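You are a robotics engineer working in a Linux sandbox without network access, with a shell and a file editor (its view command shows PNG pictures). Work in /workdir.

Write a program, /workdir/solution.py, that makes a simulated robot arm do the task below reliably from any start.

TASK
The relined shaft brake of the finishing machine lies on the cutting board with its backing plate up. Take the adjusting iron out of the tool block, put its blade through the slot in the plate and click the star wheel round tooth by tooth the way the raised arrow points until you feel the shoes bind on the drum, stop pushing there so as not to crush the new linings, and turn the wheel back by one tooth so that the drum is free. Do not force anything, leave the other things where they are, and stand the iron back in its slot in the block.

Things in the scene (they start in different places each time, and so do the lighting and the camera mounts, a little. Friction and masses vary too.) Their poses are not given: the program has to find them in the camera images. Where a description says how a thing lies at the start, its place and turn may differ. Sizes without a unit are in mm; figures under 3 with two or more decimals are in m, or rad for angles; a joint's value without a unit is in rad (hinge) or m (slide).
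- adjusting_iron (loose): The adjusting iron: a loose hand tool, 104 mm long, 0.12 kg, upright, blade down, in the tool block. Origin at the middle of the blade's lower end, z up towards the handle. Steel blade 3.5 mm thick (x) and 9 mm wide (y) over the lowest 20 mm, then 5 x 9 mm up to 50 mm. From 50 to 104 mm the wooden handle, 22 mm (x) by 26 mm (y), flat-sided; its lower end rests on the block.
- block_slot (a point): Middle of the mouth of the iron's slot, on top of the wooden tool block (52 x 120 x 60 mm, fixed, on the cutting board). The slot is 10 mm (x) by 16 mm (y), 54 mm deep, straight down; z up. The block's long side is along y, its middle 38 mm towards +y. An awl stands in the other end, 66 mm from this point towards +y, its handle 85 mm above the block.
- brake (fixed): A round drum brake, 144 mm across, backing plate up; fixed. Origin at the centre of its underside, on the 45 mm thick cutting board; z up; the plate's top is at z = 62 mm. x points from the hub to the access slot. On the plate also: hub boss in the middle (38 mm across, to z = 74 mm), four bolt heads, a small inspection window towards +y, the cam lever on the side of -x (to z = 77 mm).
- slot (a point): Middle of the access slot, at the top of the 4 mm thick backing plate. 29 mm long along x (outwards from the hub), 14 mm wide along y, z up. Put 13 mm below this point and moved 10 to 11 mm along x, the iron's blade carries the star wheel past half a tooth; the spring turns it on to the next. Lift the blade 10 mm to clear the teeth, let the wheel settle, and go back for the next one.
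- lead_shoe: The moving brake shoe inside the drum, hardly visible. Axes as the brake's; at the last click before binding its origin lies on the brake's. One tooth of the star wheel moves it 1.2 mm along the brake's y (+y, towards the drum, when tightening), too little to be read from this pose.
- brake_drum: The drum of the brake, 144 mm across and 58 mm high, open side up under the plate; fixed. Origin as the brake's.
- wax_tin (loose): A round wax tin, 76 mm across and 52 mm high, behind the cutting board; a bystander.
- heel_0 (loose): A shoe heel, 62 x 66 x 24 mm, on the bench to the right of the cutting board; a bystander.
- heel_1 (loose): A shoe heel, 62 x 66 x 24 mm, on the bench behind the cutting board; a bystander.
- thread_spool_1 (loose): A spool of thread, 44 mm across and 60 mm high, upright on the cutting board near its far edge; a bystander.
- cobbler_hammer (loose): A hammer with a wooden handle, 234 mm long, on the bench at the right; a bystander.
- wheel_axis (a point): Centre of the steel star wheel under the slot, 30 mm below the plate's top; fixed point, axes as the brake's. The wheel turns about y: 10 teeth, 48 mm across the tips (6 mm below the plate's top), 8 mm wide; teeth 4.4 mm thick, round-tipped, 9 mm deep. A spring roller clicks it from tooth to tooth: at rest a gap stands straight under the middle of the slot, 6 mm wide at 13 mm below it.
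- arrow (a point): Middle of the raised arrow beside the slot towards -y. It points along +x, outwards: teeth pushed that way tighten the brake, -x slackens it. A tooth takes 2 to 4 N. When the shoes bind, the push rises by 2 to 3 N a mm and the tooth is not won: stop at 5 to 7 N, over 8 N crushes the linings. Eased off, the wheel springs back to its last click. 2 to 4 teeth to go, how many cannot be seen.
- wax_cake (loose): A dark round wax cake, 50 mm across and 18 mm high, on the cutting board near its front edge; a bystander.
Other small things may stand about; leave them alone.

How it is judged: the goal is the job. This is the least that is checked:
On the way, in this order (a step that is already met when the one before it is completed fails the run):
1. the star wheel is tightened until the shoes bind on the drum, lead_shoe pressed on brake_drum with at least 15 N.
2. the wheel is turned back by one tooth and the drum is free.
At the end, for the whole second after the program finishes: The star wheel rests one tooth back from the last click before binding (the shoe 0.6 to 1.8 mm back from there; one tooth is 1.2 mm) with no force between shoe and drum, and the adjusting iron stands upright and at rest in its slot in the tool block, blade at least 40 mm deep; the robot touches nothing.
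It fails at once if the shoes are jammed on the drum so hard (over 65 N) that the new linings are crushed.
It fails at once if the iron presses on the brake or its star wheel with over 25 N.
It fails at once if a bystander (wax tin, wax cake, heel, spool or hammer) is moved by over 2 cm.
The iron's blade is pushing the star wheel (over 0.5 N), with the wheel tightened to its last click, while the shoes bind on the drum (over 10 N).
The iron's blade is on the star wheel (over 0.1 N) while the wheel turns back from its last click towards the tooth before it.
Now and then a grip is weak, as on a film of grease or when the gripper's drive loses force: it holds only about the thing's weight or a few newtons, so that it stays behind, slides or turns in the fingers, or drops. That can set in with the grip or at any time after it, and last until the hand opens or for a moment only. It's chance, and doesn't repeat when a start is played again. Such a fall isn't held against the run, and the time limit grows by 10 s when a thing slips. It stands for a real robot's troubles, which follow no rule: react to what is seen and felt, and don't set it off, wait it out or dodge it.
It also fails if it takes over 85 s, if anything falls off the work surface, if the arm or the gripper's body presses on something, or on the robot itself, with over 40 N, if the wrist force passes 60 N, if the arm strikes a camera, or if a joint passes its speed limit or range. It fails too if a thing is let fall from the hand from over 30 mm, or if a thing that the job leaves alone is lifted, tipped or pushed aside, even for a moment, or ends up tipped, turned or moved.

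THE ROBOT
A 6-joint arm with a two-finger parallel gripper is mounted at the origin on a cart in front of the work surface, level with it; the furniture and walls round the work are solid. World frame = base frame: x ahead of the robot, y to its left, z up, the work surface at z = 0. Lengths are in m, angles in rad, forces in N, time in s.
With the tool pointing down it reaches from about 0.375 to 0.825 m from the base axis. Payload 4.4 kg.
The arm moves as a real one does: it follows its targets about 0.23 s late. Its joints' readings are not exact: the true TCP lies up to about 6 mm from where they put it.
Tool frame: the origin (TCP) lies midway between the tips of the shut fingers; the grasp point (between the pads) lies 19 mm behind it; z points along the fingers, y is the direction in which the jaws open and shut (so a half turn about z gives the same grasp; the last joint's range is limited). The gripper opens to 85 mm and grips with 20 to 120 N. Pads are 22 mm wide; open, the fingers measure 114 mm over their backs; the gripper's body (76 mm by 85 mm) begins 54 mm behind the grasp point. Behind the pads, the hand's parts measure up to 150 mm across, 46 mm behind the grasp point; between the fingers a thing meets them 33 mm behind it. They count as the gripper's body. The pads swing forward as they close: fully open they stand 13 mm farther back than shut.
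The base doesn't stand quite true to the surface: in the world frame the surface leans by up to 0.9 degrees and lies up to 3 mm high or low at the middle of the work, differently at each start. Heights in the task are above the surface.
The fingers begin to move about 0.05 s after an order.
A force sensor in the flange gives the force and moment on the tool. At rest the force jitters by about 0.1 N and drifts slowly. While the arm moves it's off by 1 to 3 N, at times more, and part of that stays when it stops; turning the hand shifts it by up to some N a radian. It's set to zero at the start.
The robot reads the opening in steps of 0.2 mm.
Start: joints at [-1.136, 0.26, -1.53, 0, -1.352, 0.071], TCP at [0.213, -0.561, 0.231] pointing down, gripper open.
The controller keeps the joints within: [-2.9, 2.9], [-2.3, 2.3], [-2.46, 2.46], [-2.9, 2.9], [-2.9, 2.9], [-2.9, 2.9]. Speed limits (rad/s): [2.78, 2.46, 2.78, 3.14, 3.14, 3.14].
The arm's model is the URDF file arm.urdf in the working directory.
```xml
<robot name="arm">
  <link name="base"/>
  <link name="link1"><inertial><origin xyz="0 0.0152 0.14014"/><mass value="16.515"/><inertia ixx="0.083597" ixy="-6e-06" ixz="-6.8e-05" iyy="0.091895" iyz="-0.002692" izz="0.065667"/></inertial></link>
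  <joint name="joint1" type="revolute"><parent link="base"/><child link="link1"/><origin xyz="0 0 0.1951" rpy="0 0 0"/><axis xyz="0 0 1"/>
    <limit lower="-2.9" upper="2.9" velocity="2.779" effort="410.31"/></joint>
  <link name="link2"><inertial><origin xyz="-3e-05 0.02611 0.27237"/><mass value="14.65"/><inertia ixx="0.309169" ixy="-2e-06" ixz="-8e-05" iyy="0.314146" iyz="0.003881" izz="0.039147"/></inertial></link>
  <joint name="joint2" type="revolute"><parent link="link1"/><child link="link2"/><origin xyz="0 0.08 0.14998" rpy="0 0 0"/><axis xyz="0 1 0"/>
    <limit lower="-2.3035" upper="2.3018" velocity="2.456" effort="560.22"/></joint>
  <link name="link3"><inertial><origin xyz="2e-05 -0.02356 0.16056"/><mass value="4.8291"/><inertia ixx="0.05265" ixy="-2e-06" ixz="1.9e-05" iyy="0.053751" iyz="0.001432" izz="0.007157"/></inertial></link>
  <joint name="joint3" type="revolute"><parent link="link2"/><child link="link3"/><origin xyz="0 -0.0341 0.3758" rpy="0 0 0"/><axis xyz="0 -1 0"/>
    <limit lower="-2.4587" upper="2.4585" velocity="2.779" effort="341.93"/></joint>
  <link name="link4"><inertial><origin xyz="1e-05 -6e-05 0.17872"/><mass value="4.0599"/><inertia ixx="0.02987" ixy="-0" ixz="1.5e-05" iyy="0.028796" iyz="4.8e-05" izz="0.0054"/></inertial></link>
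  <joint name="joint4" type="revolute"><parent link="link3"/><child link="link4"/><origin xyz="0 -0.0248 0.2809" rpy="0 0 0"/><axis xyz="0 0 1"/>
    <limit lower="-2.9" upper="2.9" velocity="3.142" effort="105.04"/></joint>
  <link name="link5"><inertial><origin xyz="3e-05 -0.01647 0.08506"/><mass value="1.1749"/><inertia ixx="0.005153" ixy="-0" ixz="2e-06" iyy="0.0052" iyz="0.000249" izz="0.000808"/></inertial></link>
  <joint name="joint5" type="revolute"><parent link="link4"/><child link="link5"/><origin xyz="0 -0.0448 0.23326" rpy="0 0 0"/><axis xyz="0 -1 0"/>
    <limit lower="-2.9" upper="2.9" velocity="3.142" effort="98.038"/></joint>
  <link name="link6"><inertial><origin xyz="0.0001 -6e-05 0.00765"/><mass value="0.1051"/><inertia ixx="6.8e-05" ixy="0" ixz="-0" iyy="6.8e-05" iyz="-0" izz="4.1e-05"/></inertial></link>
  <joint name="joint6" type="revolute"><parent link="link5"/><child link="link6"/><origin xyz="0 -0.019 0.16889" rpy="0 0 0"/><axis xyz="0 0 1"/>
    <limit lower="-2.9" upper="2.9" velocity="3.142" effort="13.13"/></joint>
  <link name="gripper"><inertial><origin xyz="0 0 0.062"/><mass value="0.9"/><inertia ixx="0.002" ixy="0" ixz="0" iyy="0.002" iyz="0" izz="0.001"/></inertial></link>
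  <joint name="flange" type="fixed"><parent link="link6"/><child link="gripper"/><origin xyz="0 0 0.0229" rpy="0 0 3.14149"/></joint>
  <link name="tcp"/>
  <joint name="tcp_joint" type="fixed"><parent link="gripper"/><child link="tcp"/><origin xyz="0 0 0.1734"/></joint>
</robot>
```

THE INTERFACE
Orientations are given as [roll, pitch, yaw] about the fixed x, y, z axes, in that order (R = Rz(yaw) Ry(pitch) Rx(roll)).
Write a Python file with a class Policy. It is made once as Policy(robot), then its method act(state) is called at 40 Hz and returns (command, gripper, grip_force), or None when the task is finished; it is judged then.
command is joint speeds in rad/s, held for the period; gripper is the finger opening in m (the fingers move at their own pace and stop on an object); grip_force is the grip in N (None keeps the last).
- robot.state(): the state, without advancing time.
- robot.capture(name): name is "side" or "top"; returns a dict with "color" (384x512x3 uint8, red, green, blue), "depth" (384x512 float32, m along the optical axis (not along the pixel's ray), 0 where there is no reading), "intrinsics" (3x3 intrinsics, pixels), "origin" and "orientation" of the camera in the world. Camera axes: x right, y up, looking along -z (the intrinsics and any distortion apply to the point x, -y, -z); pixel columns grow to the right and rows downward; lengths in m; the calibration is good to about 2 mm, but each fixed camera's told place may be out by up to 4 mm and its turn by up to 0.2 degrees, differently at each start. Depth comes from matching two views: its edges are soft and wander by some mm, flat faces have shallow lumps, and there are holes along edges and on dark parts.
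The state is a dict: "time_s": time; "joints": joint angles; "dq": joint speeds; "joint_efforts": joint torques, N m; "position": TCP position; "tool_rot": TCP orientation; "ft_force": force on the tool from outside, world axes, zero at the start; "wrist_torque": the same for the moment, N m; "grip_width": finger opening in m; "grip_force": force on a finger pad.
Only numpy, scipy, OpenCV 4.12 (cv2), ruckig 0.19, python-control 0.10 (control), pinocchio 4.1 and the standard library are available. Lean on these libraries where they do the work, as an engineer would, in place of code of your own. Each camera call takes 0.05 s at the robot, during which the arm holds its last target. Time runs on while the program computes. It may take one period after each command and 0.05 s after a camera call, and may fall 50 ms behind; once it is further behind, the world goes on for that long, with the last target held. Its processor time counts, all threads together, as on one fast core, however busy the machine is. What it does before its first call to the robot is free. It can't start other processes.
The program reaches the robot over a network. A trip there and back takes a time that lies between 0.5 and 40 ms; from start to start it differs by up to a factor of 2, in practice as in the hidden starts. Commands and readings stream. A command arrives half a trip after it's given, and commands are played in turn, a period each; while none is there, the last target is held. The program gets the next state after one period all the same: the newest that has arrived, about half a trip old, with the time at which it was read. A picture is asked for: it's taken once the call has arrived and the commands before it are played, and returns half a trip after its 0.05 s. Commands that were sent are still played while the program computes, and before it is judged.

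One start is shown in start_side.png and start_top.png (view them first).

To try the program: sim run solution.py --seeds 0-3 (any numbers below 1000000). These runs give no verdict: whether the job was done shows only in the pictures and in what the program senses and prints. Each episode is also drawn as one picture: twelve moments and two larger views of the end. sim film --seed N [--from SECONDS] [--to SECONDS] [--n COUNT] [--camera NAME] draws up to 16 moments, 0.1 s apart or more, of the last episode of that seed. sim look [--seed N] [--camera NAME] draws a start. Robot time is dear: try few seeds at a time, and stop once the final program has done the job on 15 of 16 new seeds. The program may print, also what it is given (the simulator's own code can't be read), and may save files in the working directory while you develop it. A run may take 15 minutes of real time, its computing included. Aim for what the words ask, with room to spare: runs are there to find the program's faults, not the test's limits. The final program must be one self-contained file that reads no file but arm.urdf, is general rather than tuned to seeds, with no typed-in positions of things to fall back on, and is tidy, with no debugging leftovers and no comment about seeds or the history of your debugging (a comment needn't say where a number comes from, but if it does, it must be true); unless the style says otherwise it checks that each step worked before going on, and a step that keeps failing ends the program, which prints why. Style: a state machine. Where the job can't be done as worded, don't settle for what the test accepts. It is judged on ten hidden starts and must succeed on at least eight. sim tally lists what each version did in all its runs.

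View /workdir/start_side.png

View /workdir/start_top.png

```bash
cd /workdir; ls -la; sim --help; sim run --help; sim look --help; sim film --help; nproc; python3 -c "import matplotlib; print(matplotlib.__version__)"
```

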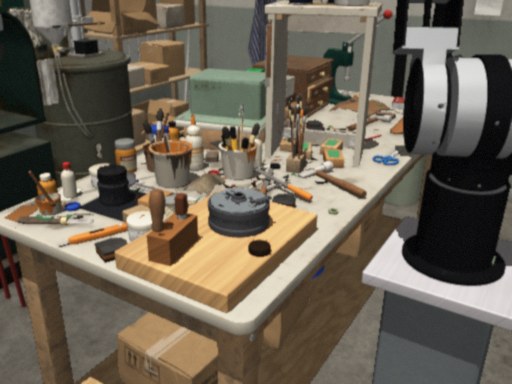

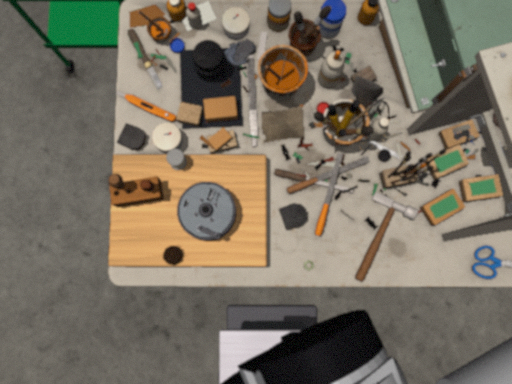

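```text
total 648
drwxr-xr-x  3 agent agent   4096 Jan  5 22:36 .
drwxr-xr-x 23 root  root    4096 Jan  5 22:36 ..
-rw-r--r--  1 agent agent   3039 Jan  1  1970 arm.urdf
drwxr-xr-x  2 agent agent   4096 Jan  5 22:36 pics
-rw-r--r--  1 agent agent 312206 Jan  1  1970 start_side.png
-rw-r--r--  1 agent agent 329108 Jan  1  1970 start_top.png
usage: sim [-h] {run,look,film,tally} ...

positional arguments:
  {run,look,film,tally}

options:
  -h, --help            show this help message and exit
usage: sim run [-h] [--seeds SEEDS] [--film] program

positional arguments:
  program

options:
  -h, --help     show this help message and exit
  --seeds SEEDS
  --film
usage: sim look [-h] [--seed SEED] [--camera CAMERA]

options:
  -h, --help       show this help message and exit
  --seed SEED
  --camera CAMERA
usage: sim film [-h] [--seed SEED] [--from START] [--to STOP] [--n N]
                [--camera CAMERA]

options:
  -h, --help       show this help message and exit
  --seed SEED
  --from START
  --to STOP
  --n N
  --camera CAMERA
4
3.11.2
```

```bash
cd /workdir; mkdir -p data; cat > grab.py <<'E'
import numpy as np, pickle, os
class Policy:
    def __init__(s, robot):
        s.r=robot
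    def act(s, st):
        d={'st':st,'top':[s.r.capture('top') for _ in range(6)],'side':[s.r.capture('side') for _ in range(6)]}
        n=len([f for f in os.listdir('data') if f.startswith('g')])
        k=int(abs(d['top'][0]['origin'][0])*1e7)%100000
        pickle.dump(d,open(f'data/g{k}.pkl','wb'))
        print(k, st, s.r.state()['time_s'])
        for c in('top','side'): print({k:v for k,v in d[c][0].items() if k not in('color','depth')})
        return None
E
sim run grab.py --seeds 0-5; ls data pics
```

```text
seed 0: ran (1.98 s)
  peaks (forces smoothed over 0.04 s; joint_speed as a share of its limit): {'wrist_N': 0.05, 'joint_speed': 0.0}
  printed:
    75063 {'time_s': 0.0, 'joints': array([-1.13579799e+00,  2.60502027e-01, -1.53044803e+00,  7.80154081e-05,
           -1.35170334e+00,  7.12969705e-02]), 'dq': array([ 0.00083622, -0.00048506, -0.00176444, -0.00066813, -0.0008435 ,
            0.00021208]), 'joint_efforts': array([-2.69565099e-01, -5.58173749e+01,  4.68732163e+01, -1.38729395e+00,
            3.72858454e-02,  2.64854288e-02]), 'position': array([ 0.21336964, -0.56043162,  0.23072408]), 'tool_rot': array([-3.14159217e+00,  1.06346863e-03, -1.20701195e+00]), 'ft_force': array([0., 0., 0.]), 'wrist_torque': array([-3.06280665e-05, -4.30946680e-04,  2.60684128e-04]), 'grip_force': 0.0, 'grip_width': 0.08549999999999999} 0.6833
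    {'intrinsics': array([[528.18168679,   0.        , 250.04552537],
           [  0.        , 528.18168679, 192.07871965],
           [  0.        ,   0.        ,   1.        ]]), 'origin': array([0.31750632, 0.0787016 , 1.39187651]), 'orientation': array([ 0.15066141,  0.00602926, -1.56675119])}
    {'intrinsics': array([[511.73265924,   0.        , 240.42443898],
           [  0.        , 511.73265924, 185.87038211],
           [  0.        ,   0.        ,   1.        ]]), 'origin': array([-0.14813895,  1.1053444 ,  0.6129472 ]), 'orientation': array([ 1.17042279,  0.01915087, -2.59809109])}
seed 1: ran (2.01 s)
  peaks (forces smoothed over 0.04 s; joint_speed as a share of its limit): {'wrist_N': 0.05, 'joint_speed': 0.0}
  printed:
    66242 {'time_s': 0.0, 'joints': array([-1.13580594e+00,  2.60505208e-01, -1.53044942e+00,  7.37215235e-05,
           -1.35170214e+00,  7.13009329e-02]), 'dq': array([-0.00033436,  0.00019875, -0.00122156, -0.00060807,  0.00145227,
            0.00105105]), 'joint_efforts': array([ 6.57379016e-01, -7.21910112e+01,  3.61588468e+01, -1.32824492e+00,
            9.69231097e-02,  6.15605053e-02]), 'position': array([ 0.21336357, -0.56043348,  0.23072175]), 'tool_rot': array([ 3.14158871e+00,  1.06652990e-03, -1.20702293e+00]), 'ft_force': array([0., 0., 0.]), 'wrist_torque': array([0.00499492, 0.00332975, 0.00188214]), 'grip_force': 0.0, 'grip_width': 0.08549999999999999} 0.7083
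    {'intrinsics': array([[528.18168679,   0.        , 250.04552537],
           [  0.        , 528.18168679, 192.07871965],
           [  0.        ,   0.        ,   1.        ]]), 'origin': array([0.33662423, 0.08001569, 1.38821715]), 'orientation': array([ 0.11384608, -0.0066484 , -1.58996417])}
    {'intrinsics': array([[511.73265924,   0.        , 240.42443898],
           [  0.        , 511.73265924, 185.87038211],
           [  0.        ,   0.        ,   1.        ]]), 'origin': array([-0.12296692,  1.11614069,  0.6312741 ]), 'orientation': array([ 1.14923374, -0.0034892 , -2.61448844])}
seed 2: ran (1.96 s)
  peaks (forces smoothed over 0.04 s; joint_speed as a share of its limit): {'wrist_N': 0.04, 'joint_speed': 0.0}
  printed:
    1858 {'time_s': 0.0, 'joints': array([-1.13579248e+00,  2.60503052e-01, -1.53044917e+00,  7.84793488e-05,
           -1.35170460e+00,  7.13018395e-02]), 'dq': array([-0.00047506, -0.00066018,  0.000668  ,  0.00037643,  0.00144076,
           -0.00098831]), 'joint_efforts': array([-4.70015664e-01, -7.19273376e+01,  4.68791894e+01, -1.40014016e+00,
            4.54086605e-02, -4.76846813e-02]), 'position': array([ 0.2133724 , -0.56042935,  0.23072287]), 'tool_rot': array([-3.14159197e+00,  1.06692052e-03, -1.20701141e+00]), 'ft_force': array([0., 0., 0.]), 'wrist_torque': array([-7.66776441e-05,  7.25652323e-04,  5.47209665e-04]), 'grip_force': 0.0, 'grip_width': 0.08549999999999999} 0.6583
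    {'intrinsics': array([[528.18168679,   0.        , 250.04552537],
           [  0.        , 528.18168679, 192.07871965],
           [  0.        ,   0.        ,   1.        ]]), 'origin': array([0.30018585, 0.05761085, 1.411583  ]), 'orientation': array([ 0.1480312 ,  0.0170072 , -1.59962973])}
    {'intrinsics': array([[511.73265924,   0.        , 240.42443898],
           [  0.        , 511.73265924, 185.87038211],
           [  0.        ,   0.        ,   1.        ]]), 'origin': array([-0.12788775,  1.10285406,  0.62763754]), 'orientation': array([ 1.15766079,  0.03051257, -2.59033507])}
seed 3: ran (1.97 s)
  peaks (forces smoothed over 0.04 s; joint_speed as a share of its limit): {'wrist_N': 0.03, 'joint_speed': 0.0}
  printed:
    84673 {'time_s': 0.0, 'joints': array([-1.13579098e+00,  2.60508686e-01, -1.53044873e+00,  7.99790621e-05,
           -1.35169862e+00,  7.12997188e-02]), 'dq': array([-0.00075318,  0.00084151,  0.00030147,  0.00092462, -0.00053214,
           -0.00077342]), 'joint_efforts': array([-8.21594576e-01, -7.29174143e+01,  4.67069064e+01, -1.35064748e+00,
            3.83612582e-02, -9.39301639e-03]), 'position': array([ 0.21337445, -0.56043037,  0.23071962]), 'tool_rot': array([-3.14159045e+00,  1.06624191e-03, -1.20700812e+00]), 'ft_force': array([0., 0., 0.]), 'wrist_torque': array([-0.00393222,  0.00061589,  0.00299763]), 'grip_force': 0.0, 'grip_width': 0.08549999999999999} 0.6667
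    {'intrinsics': array([[528.18168679,   0.        , 250.04552537],
           [  0.        , 528.18168679, 192.07871965],
           [  0.        ,   0.        ,   1.        ]]), 'origin': array([0.29846732, 0.06568763, 1.40282631]), 'orientation': array([ 0.14832353,  0.00993812, -1.58316995])}
    {'intrinsics': array([[511.73265924,   0.        , 240.42443898],
           [  0.        , 511.73265924, 185.87038211],
           [  0.        ,   0.        ,   1.        ]]), 'origin': array([-0.1577365 ,  1.10335102,  0.6077867 ]), 'orientation': array([ 1.16307824, -0.01229709, -2.559952  ])}
seed 4: ran (1.97 s)
  peaks (forces smoothed over 0.04 s; joint_speed as a share of its limit): {'wrist_N': 0.02, 'joint_speed': 0.0}
  printed:
    33835 {'time_s': 0.0, 'joints': array([-1.13580484e+00,  2.60506982e-01, -1.53044833e+00,  7.63096122e-05,
           -1.35170140e+00,  7.12998752e-02]), 'dq': array([-5.86395395e-05,  2.67234227e-04, -8.97645116e-04, -6.89638783e-04,
           -7.83021427e-04,  2.15829540e-04]), 'joint_efforts': array([ 5.43073425e-01, -7.25674221e+01,  3.60743622e+01, -1.32038117e+00,
           -3.69892347e-02, -3.61728795e-02]), 'position': array([ 0.21336525, -0.56043336,  0.23072107]), 'tool_rot': array([ 3.14159124e+00,  1.06666127e-03, -1.20702134e+00]), 'ft_force': array([0., 0., 0.]), 'wrist_torque': array([ 0.00069755, -0.00130464,  0.00610508]), 'grip_force': 0.0, 'grip_width': 0.08549999999999999} 0.675
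    {'intrinsics': array([[528.18168679,   0.        , 250.04552537],
           [  0.        , 528.18168679, 192.07871965],
           [  0.        ,   0.        ,   1.        ]]), 'origin': array([0.33338353, 0.08103989, 1.38815754]), 'orientation': array([ 0.14420238, -0.00730761, -1.60210067])}
    {'intrinsics': array([[511.73265924,   0.        , 240.42443898],
           [  0.        , 511.73265924, 185.87038211],
           [  0.        ,   0.        ,   1.        ]]), 'origin': array([-0.13611607,  1.11924721,  0.63080973]), 'orientation': array([ 1.17051822, -0.03256829, -2.57730418])}
seed 5: ran (1.97 s)
  peaks (forces smoothed over 0.04 s; joint_speed as a share of its limit): {'wrist_N': 0.05, 'joint_speed': 0.0}
  printed:
    53613 {'time_s': 0.0, 'joints': array([-1.13579416e+00,  2.60499570e-01, -1.53045058e+00,  7.59896850e-05,
           -1.35170294e+00,  7.12983108e-02]), 'dq': array([ 0.00058495,  0.00158161, -0.00121998, -0.00119397,  0.00122918,
            0.00032039]), 'joint_efforts': array([-4.47947093e-01, -7.18062135e+01,  3.61243353e+01, -1.33942123e+00,
           -2.26536705e-02,  3.07993755e-02]), 'position': array([ 0.2133708 , -0.56043041,  0.2307244 ]), 'tool_rot': array([ 3.14159118e+00,  1.06302478e-03, -1.20700902e+00]), 'ft_force': array([0., 0., 0.]), 'wrist_torque': array([-0.00587548, -0.00206647, -0.00050126]), 'grip_force': 0.0, 'grip_width': 0.08549999999999999} 0.6667
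    {'intrinsics': array([[528.18168679,   0.        , 250.04552537],
           [  0.        , 528.18168679, 192.07871965],
           [  0.        ,   0.        ,   1.        ]]), 'origin': array([0.29536134, 0.05971247, 1.41219803]), 'orientation': array([ 0.15747961,  0.0117686 , -1.58916296])}
    {'intrinsics': array([[511.73265924,   0.        , 240.42443898],
           [  0.        , 511.73265924, 185.87038211],
           [  0.        ,   0.        ,   1.        ]]), 'origin': array([-0.11854262,  1.09769703,  0.62175501]), 'orientation': array([ 1.14505644,  0.02649306, -2.60538513])}
6 run
data:
g1858.pkl
g33835.pkl
g53613.pkl
g66242.pkl
g75063.pkl
g84673.pkl

pics:
```

```bash
cd /workdir; i=0; for k in 75063 66242 1858 84673 33835 53613; do mv data/g$k.pkl data/s$i.pkl; i=$((i+1)); done
cat > v.py <<'E'
import pickle,numpy as np,cv2
import matplotlib; matplotlib.use('Agg'); import matplotlib.pyplot as plt
from scipy.spatial.transform import Rotation as Ro
def cloud(c,d):
    K=c['intrinsics'];v,u=np.mgrid[:384,:512]
    P=np.stack([(u-K[0,2])/K[0,0]*d,-(v-K[1,2])/K[1,1]*d,-d],-1)
    return P@Ro.from_euler('xyz',c['orientation']).as_matrix().T+c['origin']
if __name__=='__main__':
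  fig,ax=plt.subplots(3,4,figsize=(20,13));ax=ax.ravel()
  for s in range(6):
    D=pickle.load(open(f'data/s{s}.pkl','rb'))['top']
    col=np.mean([c['color'] for c in D],0)/255
    d=np.array([c['depth'] for c in D]);d[d==0]=np.nan
    print(np.nanmedian(np.nanstd(d[:,150:270,110:270],0)), np.std([c['color'] for c in D],0).mean())
    P=cloud(D[0],np.nanmean(d,0))
    ax[2*s].imshow(col[130:290,80:290],interpolation='lanczos');ax[2*s+1].imshow(P[130:290,80:290,2],vmin=0,vmax=.2,cmap='turbo')
  plt.tight_layout();plt.savefig('pics/a.png')
E
python3 v.py 2>/dev/null
```

View /workdir/pics/a.png

```text
0.0028915969 1.9869986111460625
0.0029167212 2.0339836562550966
0.0029707758 1.9856314345633181
0.0030120285 2.011574775758613
0.002885005 2.0336636357026503
0.002977574 2.0524320934434375
```

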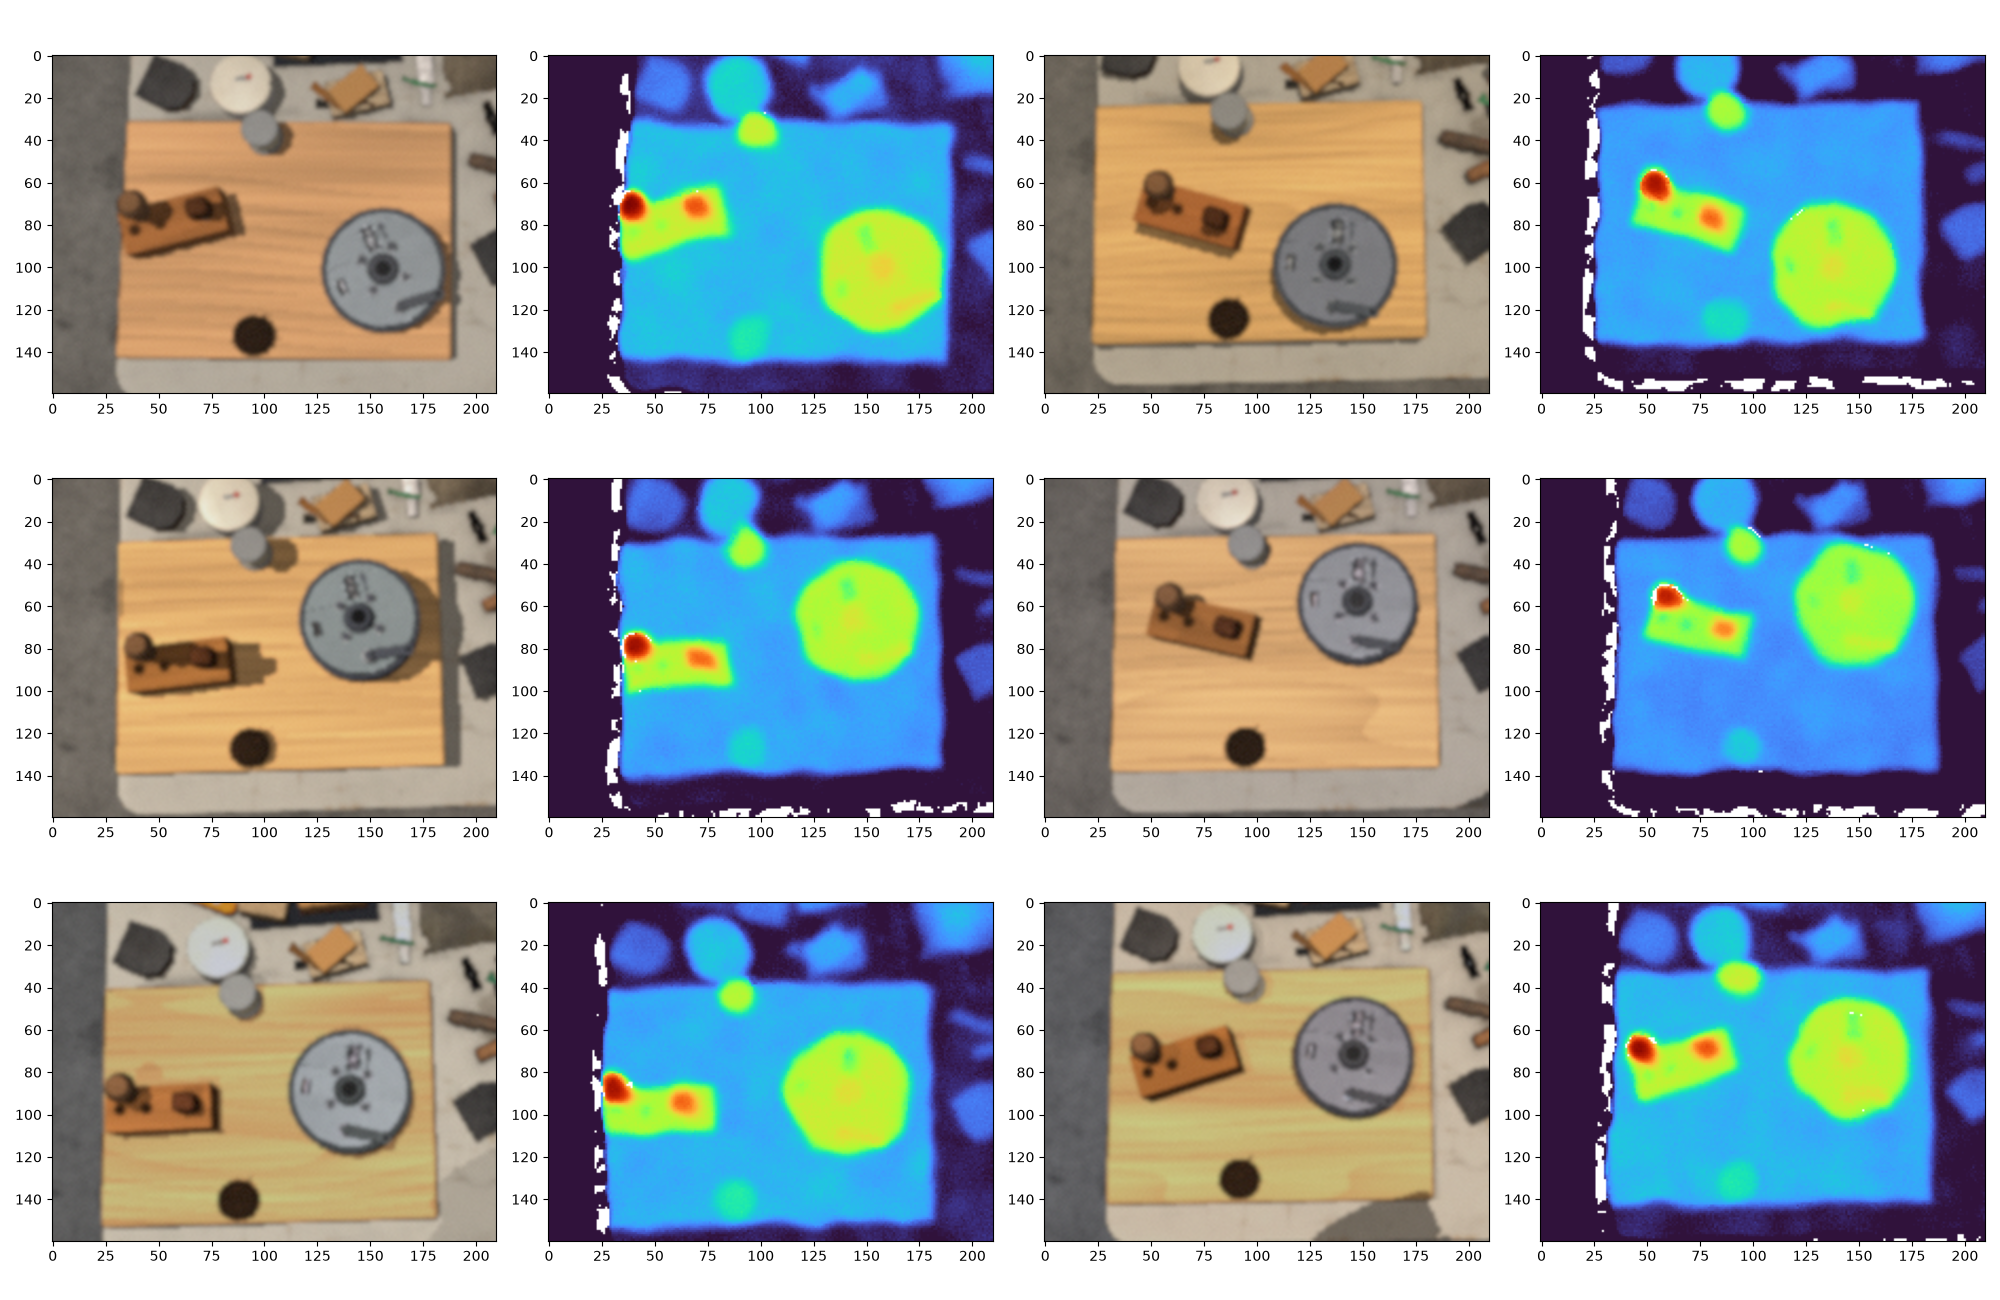

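```bash
cd /workdir; cat > v2.py <<'E'
from v import *
from scipy import ndimage as ni
def proj(c,P):
    q=(P-c['origin'])@Ro.from_euler('xyz',c['orientation']).as_matrix();K=c['intrinsics']
    return K[0,2]+K[0,0]*q[...,0]/-q[...,2],K[1,2]-K[1,1]*q[...,1]/-q[...,2]
def ortho(c,col,ctr,h=.085,res=.0005):
    g=np.arange(-h,h,res);X,Y=np.meshgrid(-g,-g,indexing='ij')
    u,v=proj(c,np.stack([X,Y,0*X],-1)+ctr)
    return cv2.remap(col.astype('f4'),u.astype('f4'),v.astype('f4'),cv2.INTER_CUBIC).clip(0,1)
fig,ax=plt.subplots(4,6,figsize=(22,15))
for s in range(6):
    A=pickle.load(open(f'data/s{s}.pkl','rb'));D=A['top']
    col=np.mean([c['color'] for c in D],0)/255
    d=np.array([c['depth'] for c in D]);d[d==0]=np.nan
    P=cloud(D[0],np.nanmean(d,0))[150:280,95:280]
    lab,n=ni.label(P[...,2]>.085);a=np.bincount(lab.ravel());a[0]=0;o=np.argsort(-a)
    b=P[lab==o[0]];k=P[lab==o[1]];cb=np.median(b,0);ck=np.median(k,0);print(cb,ck,np.nanmedian(P[...,2]))
    ax[0,s].imshow(ortho(D[0],col,cb));ax[1,s].imshow(ortho(D[0],col,ck))
    S=A['side'];col=np.mean([c['color'] for c in S],0)/255
    for j,c in((2,cb),(3,ck)):
        u,v=map(int,proj(S[0],c));ax[j,s].imshow(col[v-45:v+45,u-40:u+40],interpolation='lanczos')
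plt.tight_layout();plt.savefig('pics/a.png',dpi=90)
E
python3 v2.py 2>/dev/null; sim look --seed 0; sim look --seed 0 --camera x; ls . pics
```

View /workdir/pics/a.png

```text
[0.41590363 0.11885301 0.11085814] [0.47095392 0.36704474 0.11043356] 0.04972357624748058
[0.39475219 0.14985601 0.10573735] [0.4575893  0.31853566 0.10381792] 0.04222097712729944
[0.48637997 0.13426495 0.10437728] [0.44042814 0.35522582 0.10689777] 0.04308140605634003
[0.50197555 0.13090331 0.09872733] [0.47925137 0.32256947 0.097826  ] 0.036851578592250744
[0.45227955 0.13783229 0.10895174] [0.44225027 0.36062289 0.10501071] 0.0463334966620601
[0.47551782 0.13169805 0.10730046] [0.47343951 0.33725533 0.10773749] 0.04755569399630055
picture: /workdir/pics/look_1.png
.:
arm.urdf
data
grab.py
pics
start_side.png
start_top.png
v.py
v2.py

pics:
a.png
look_1.png
refused: cameras: side, top
```

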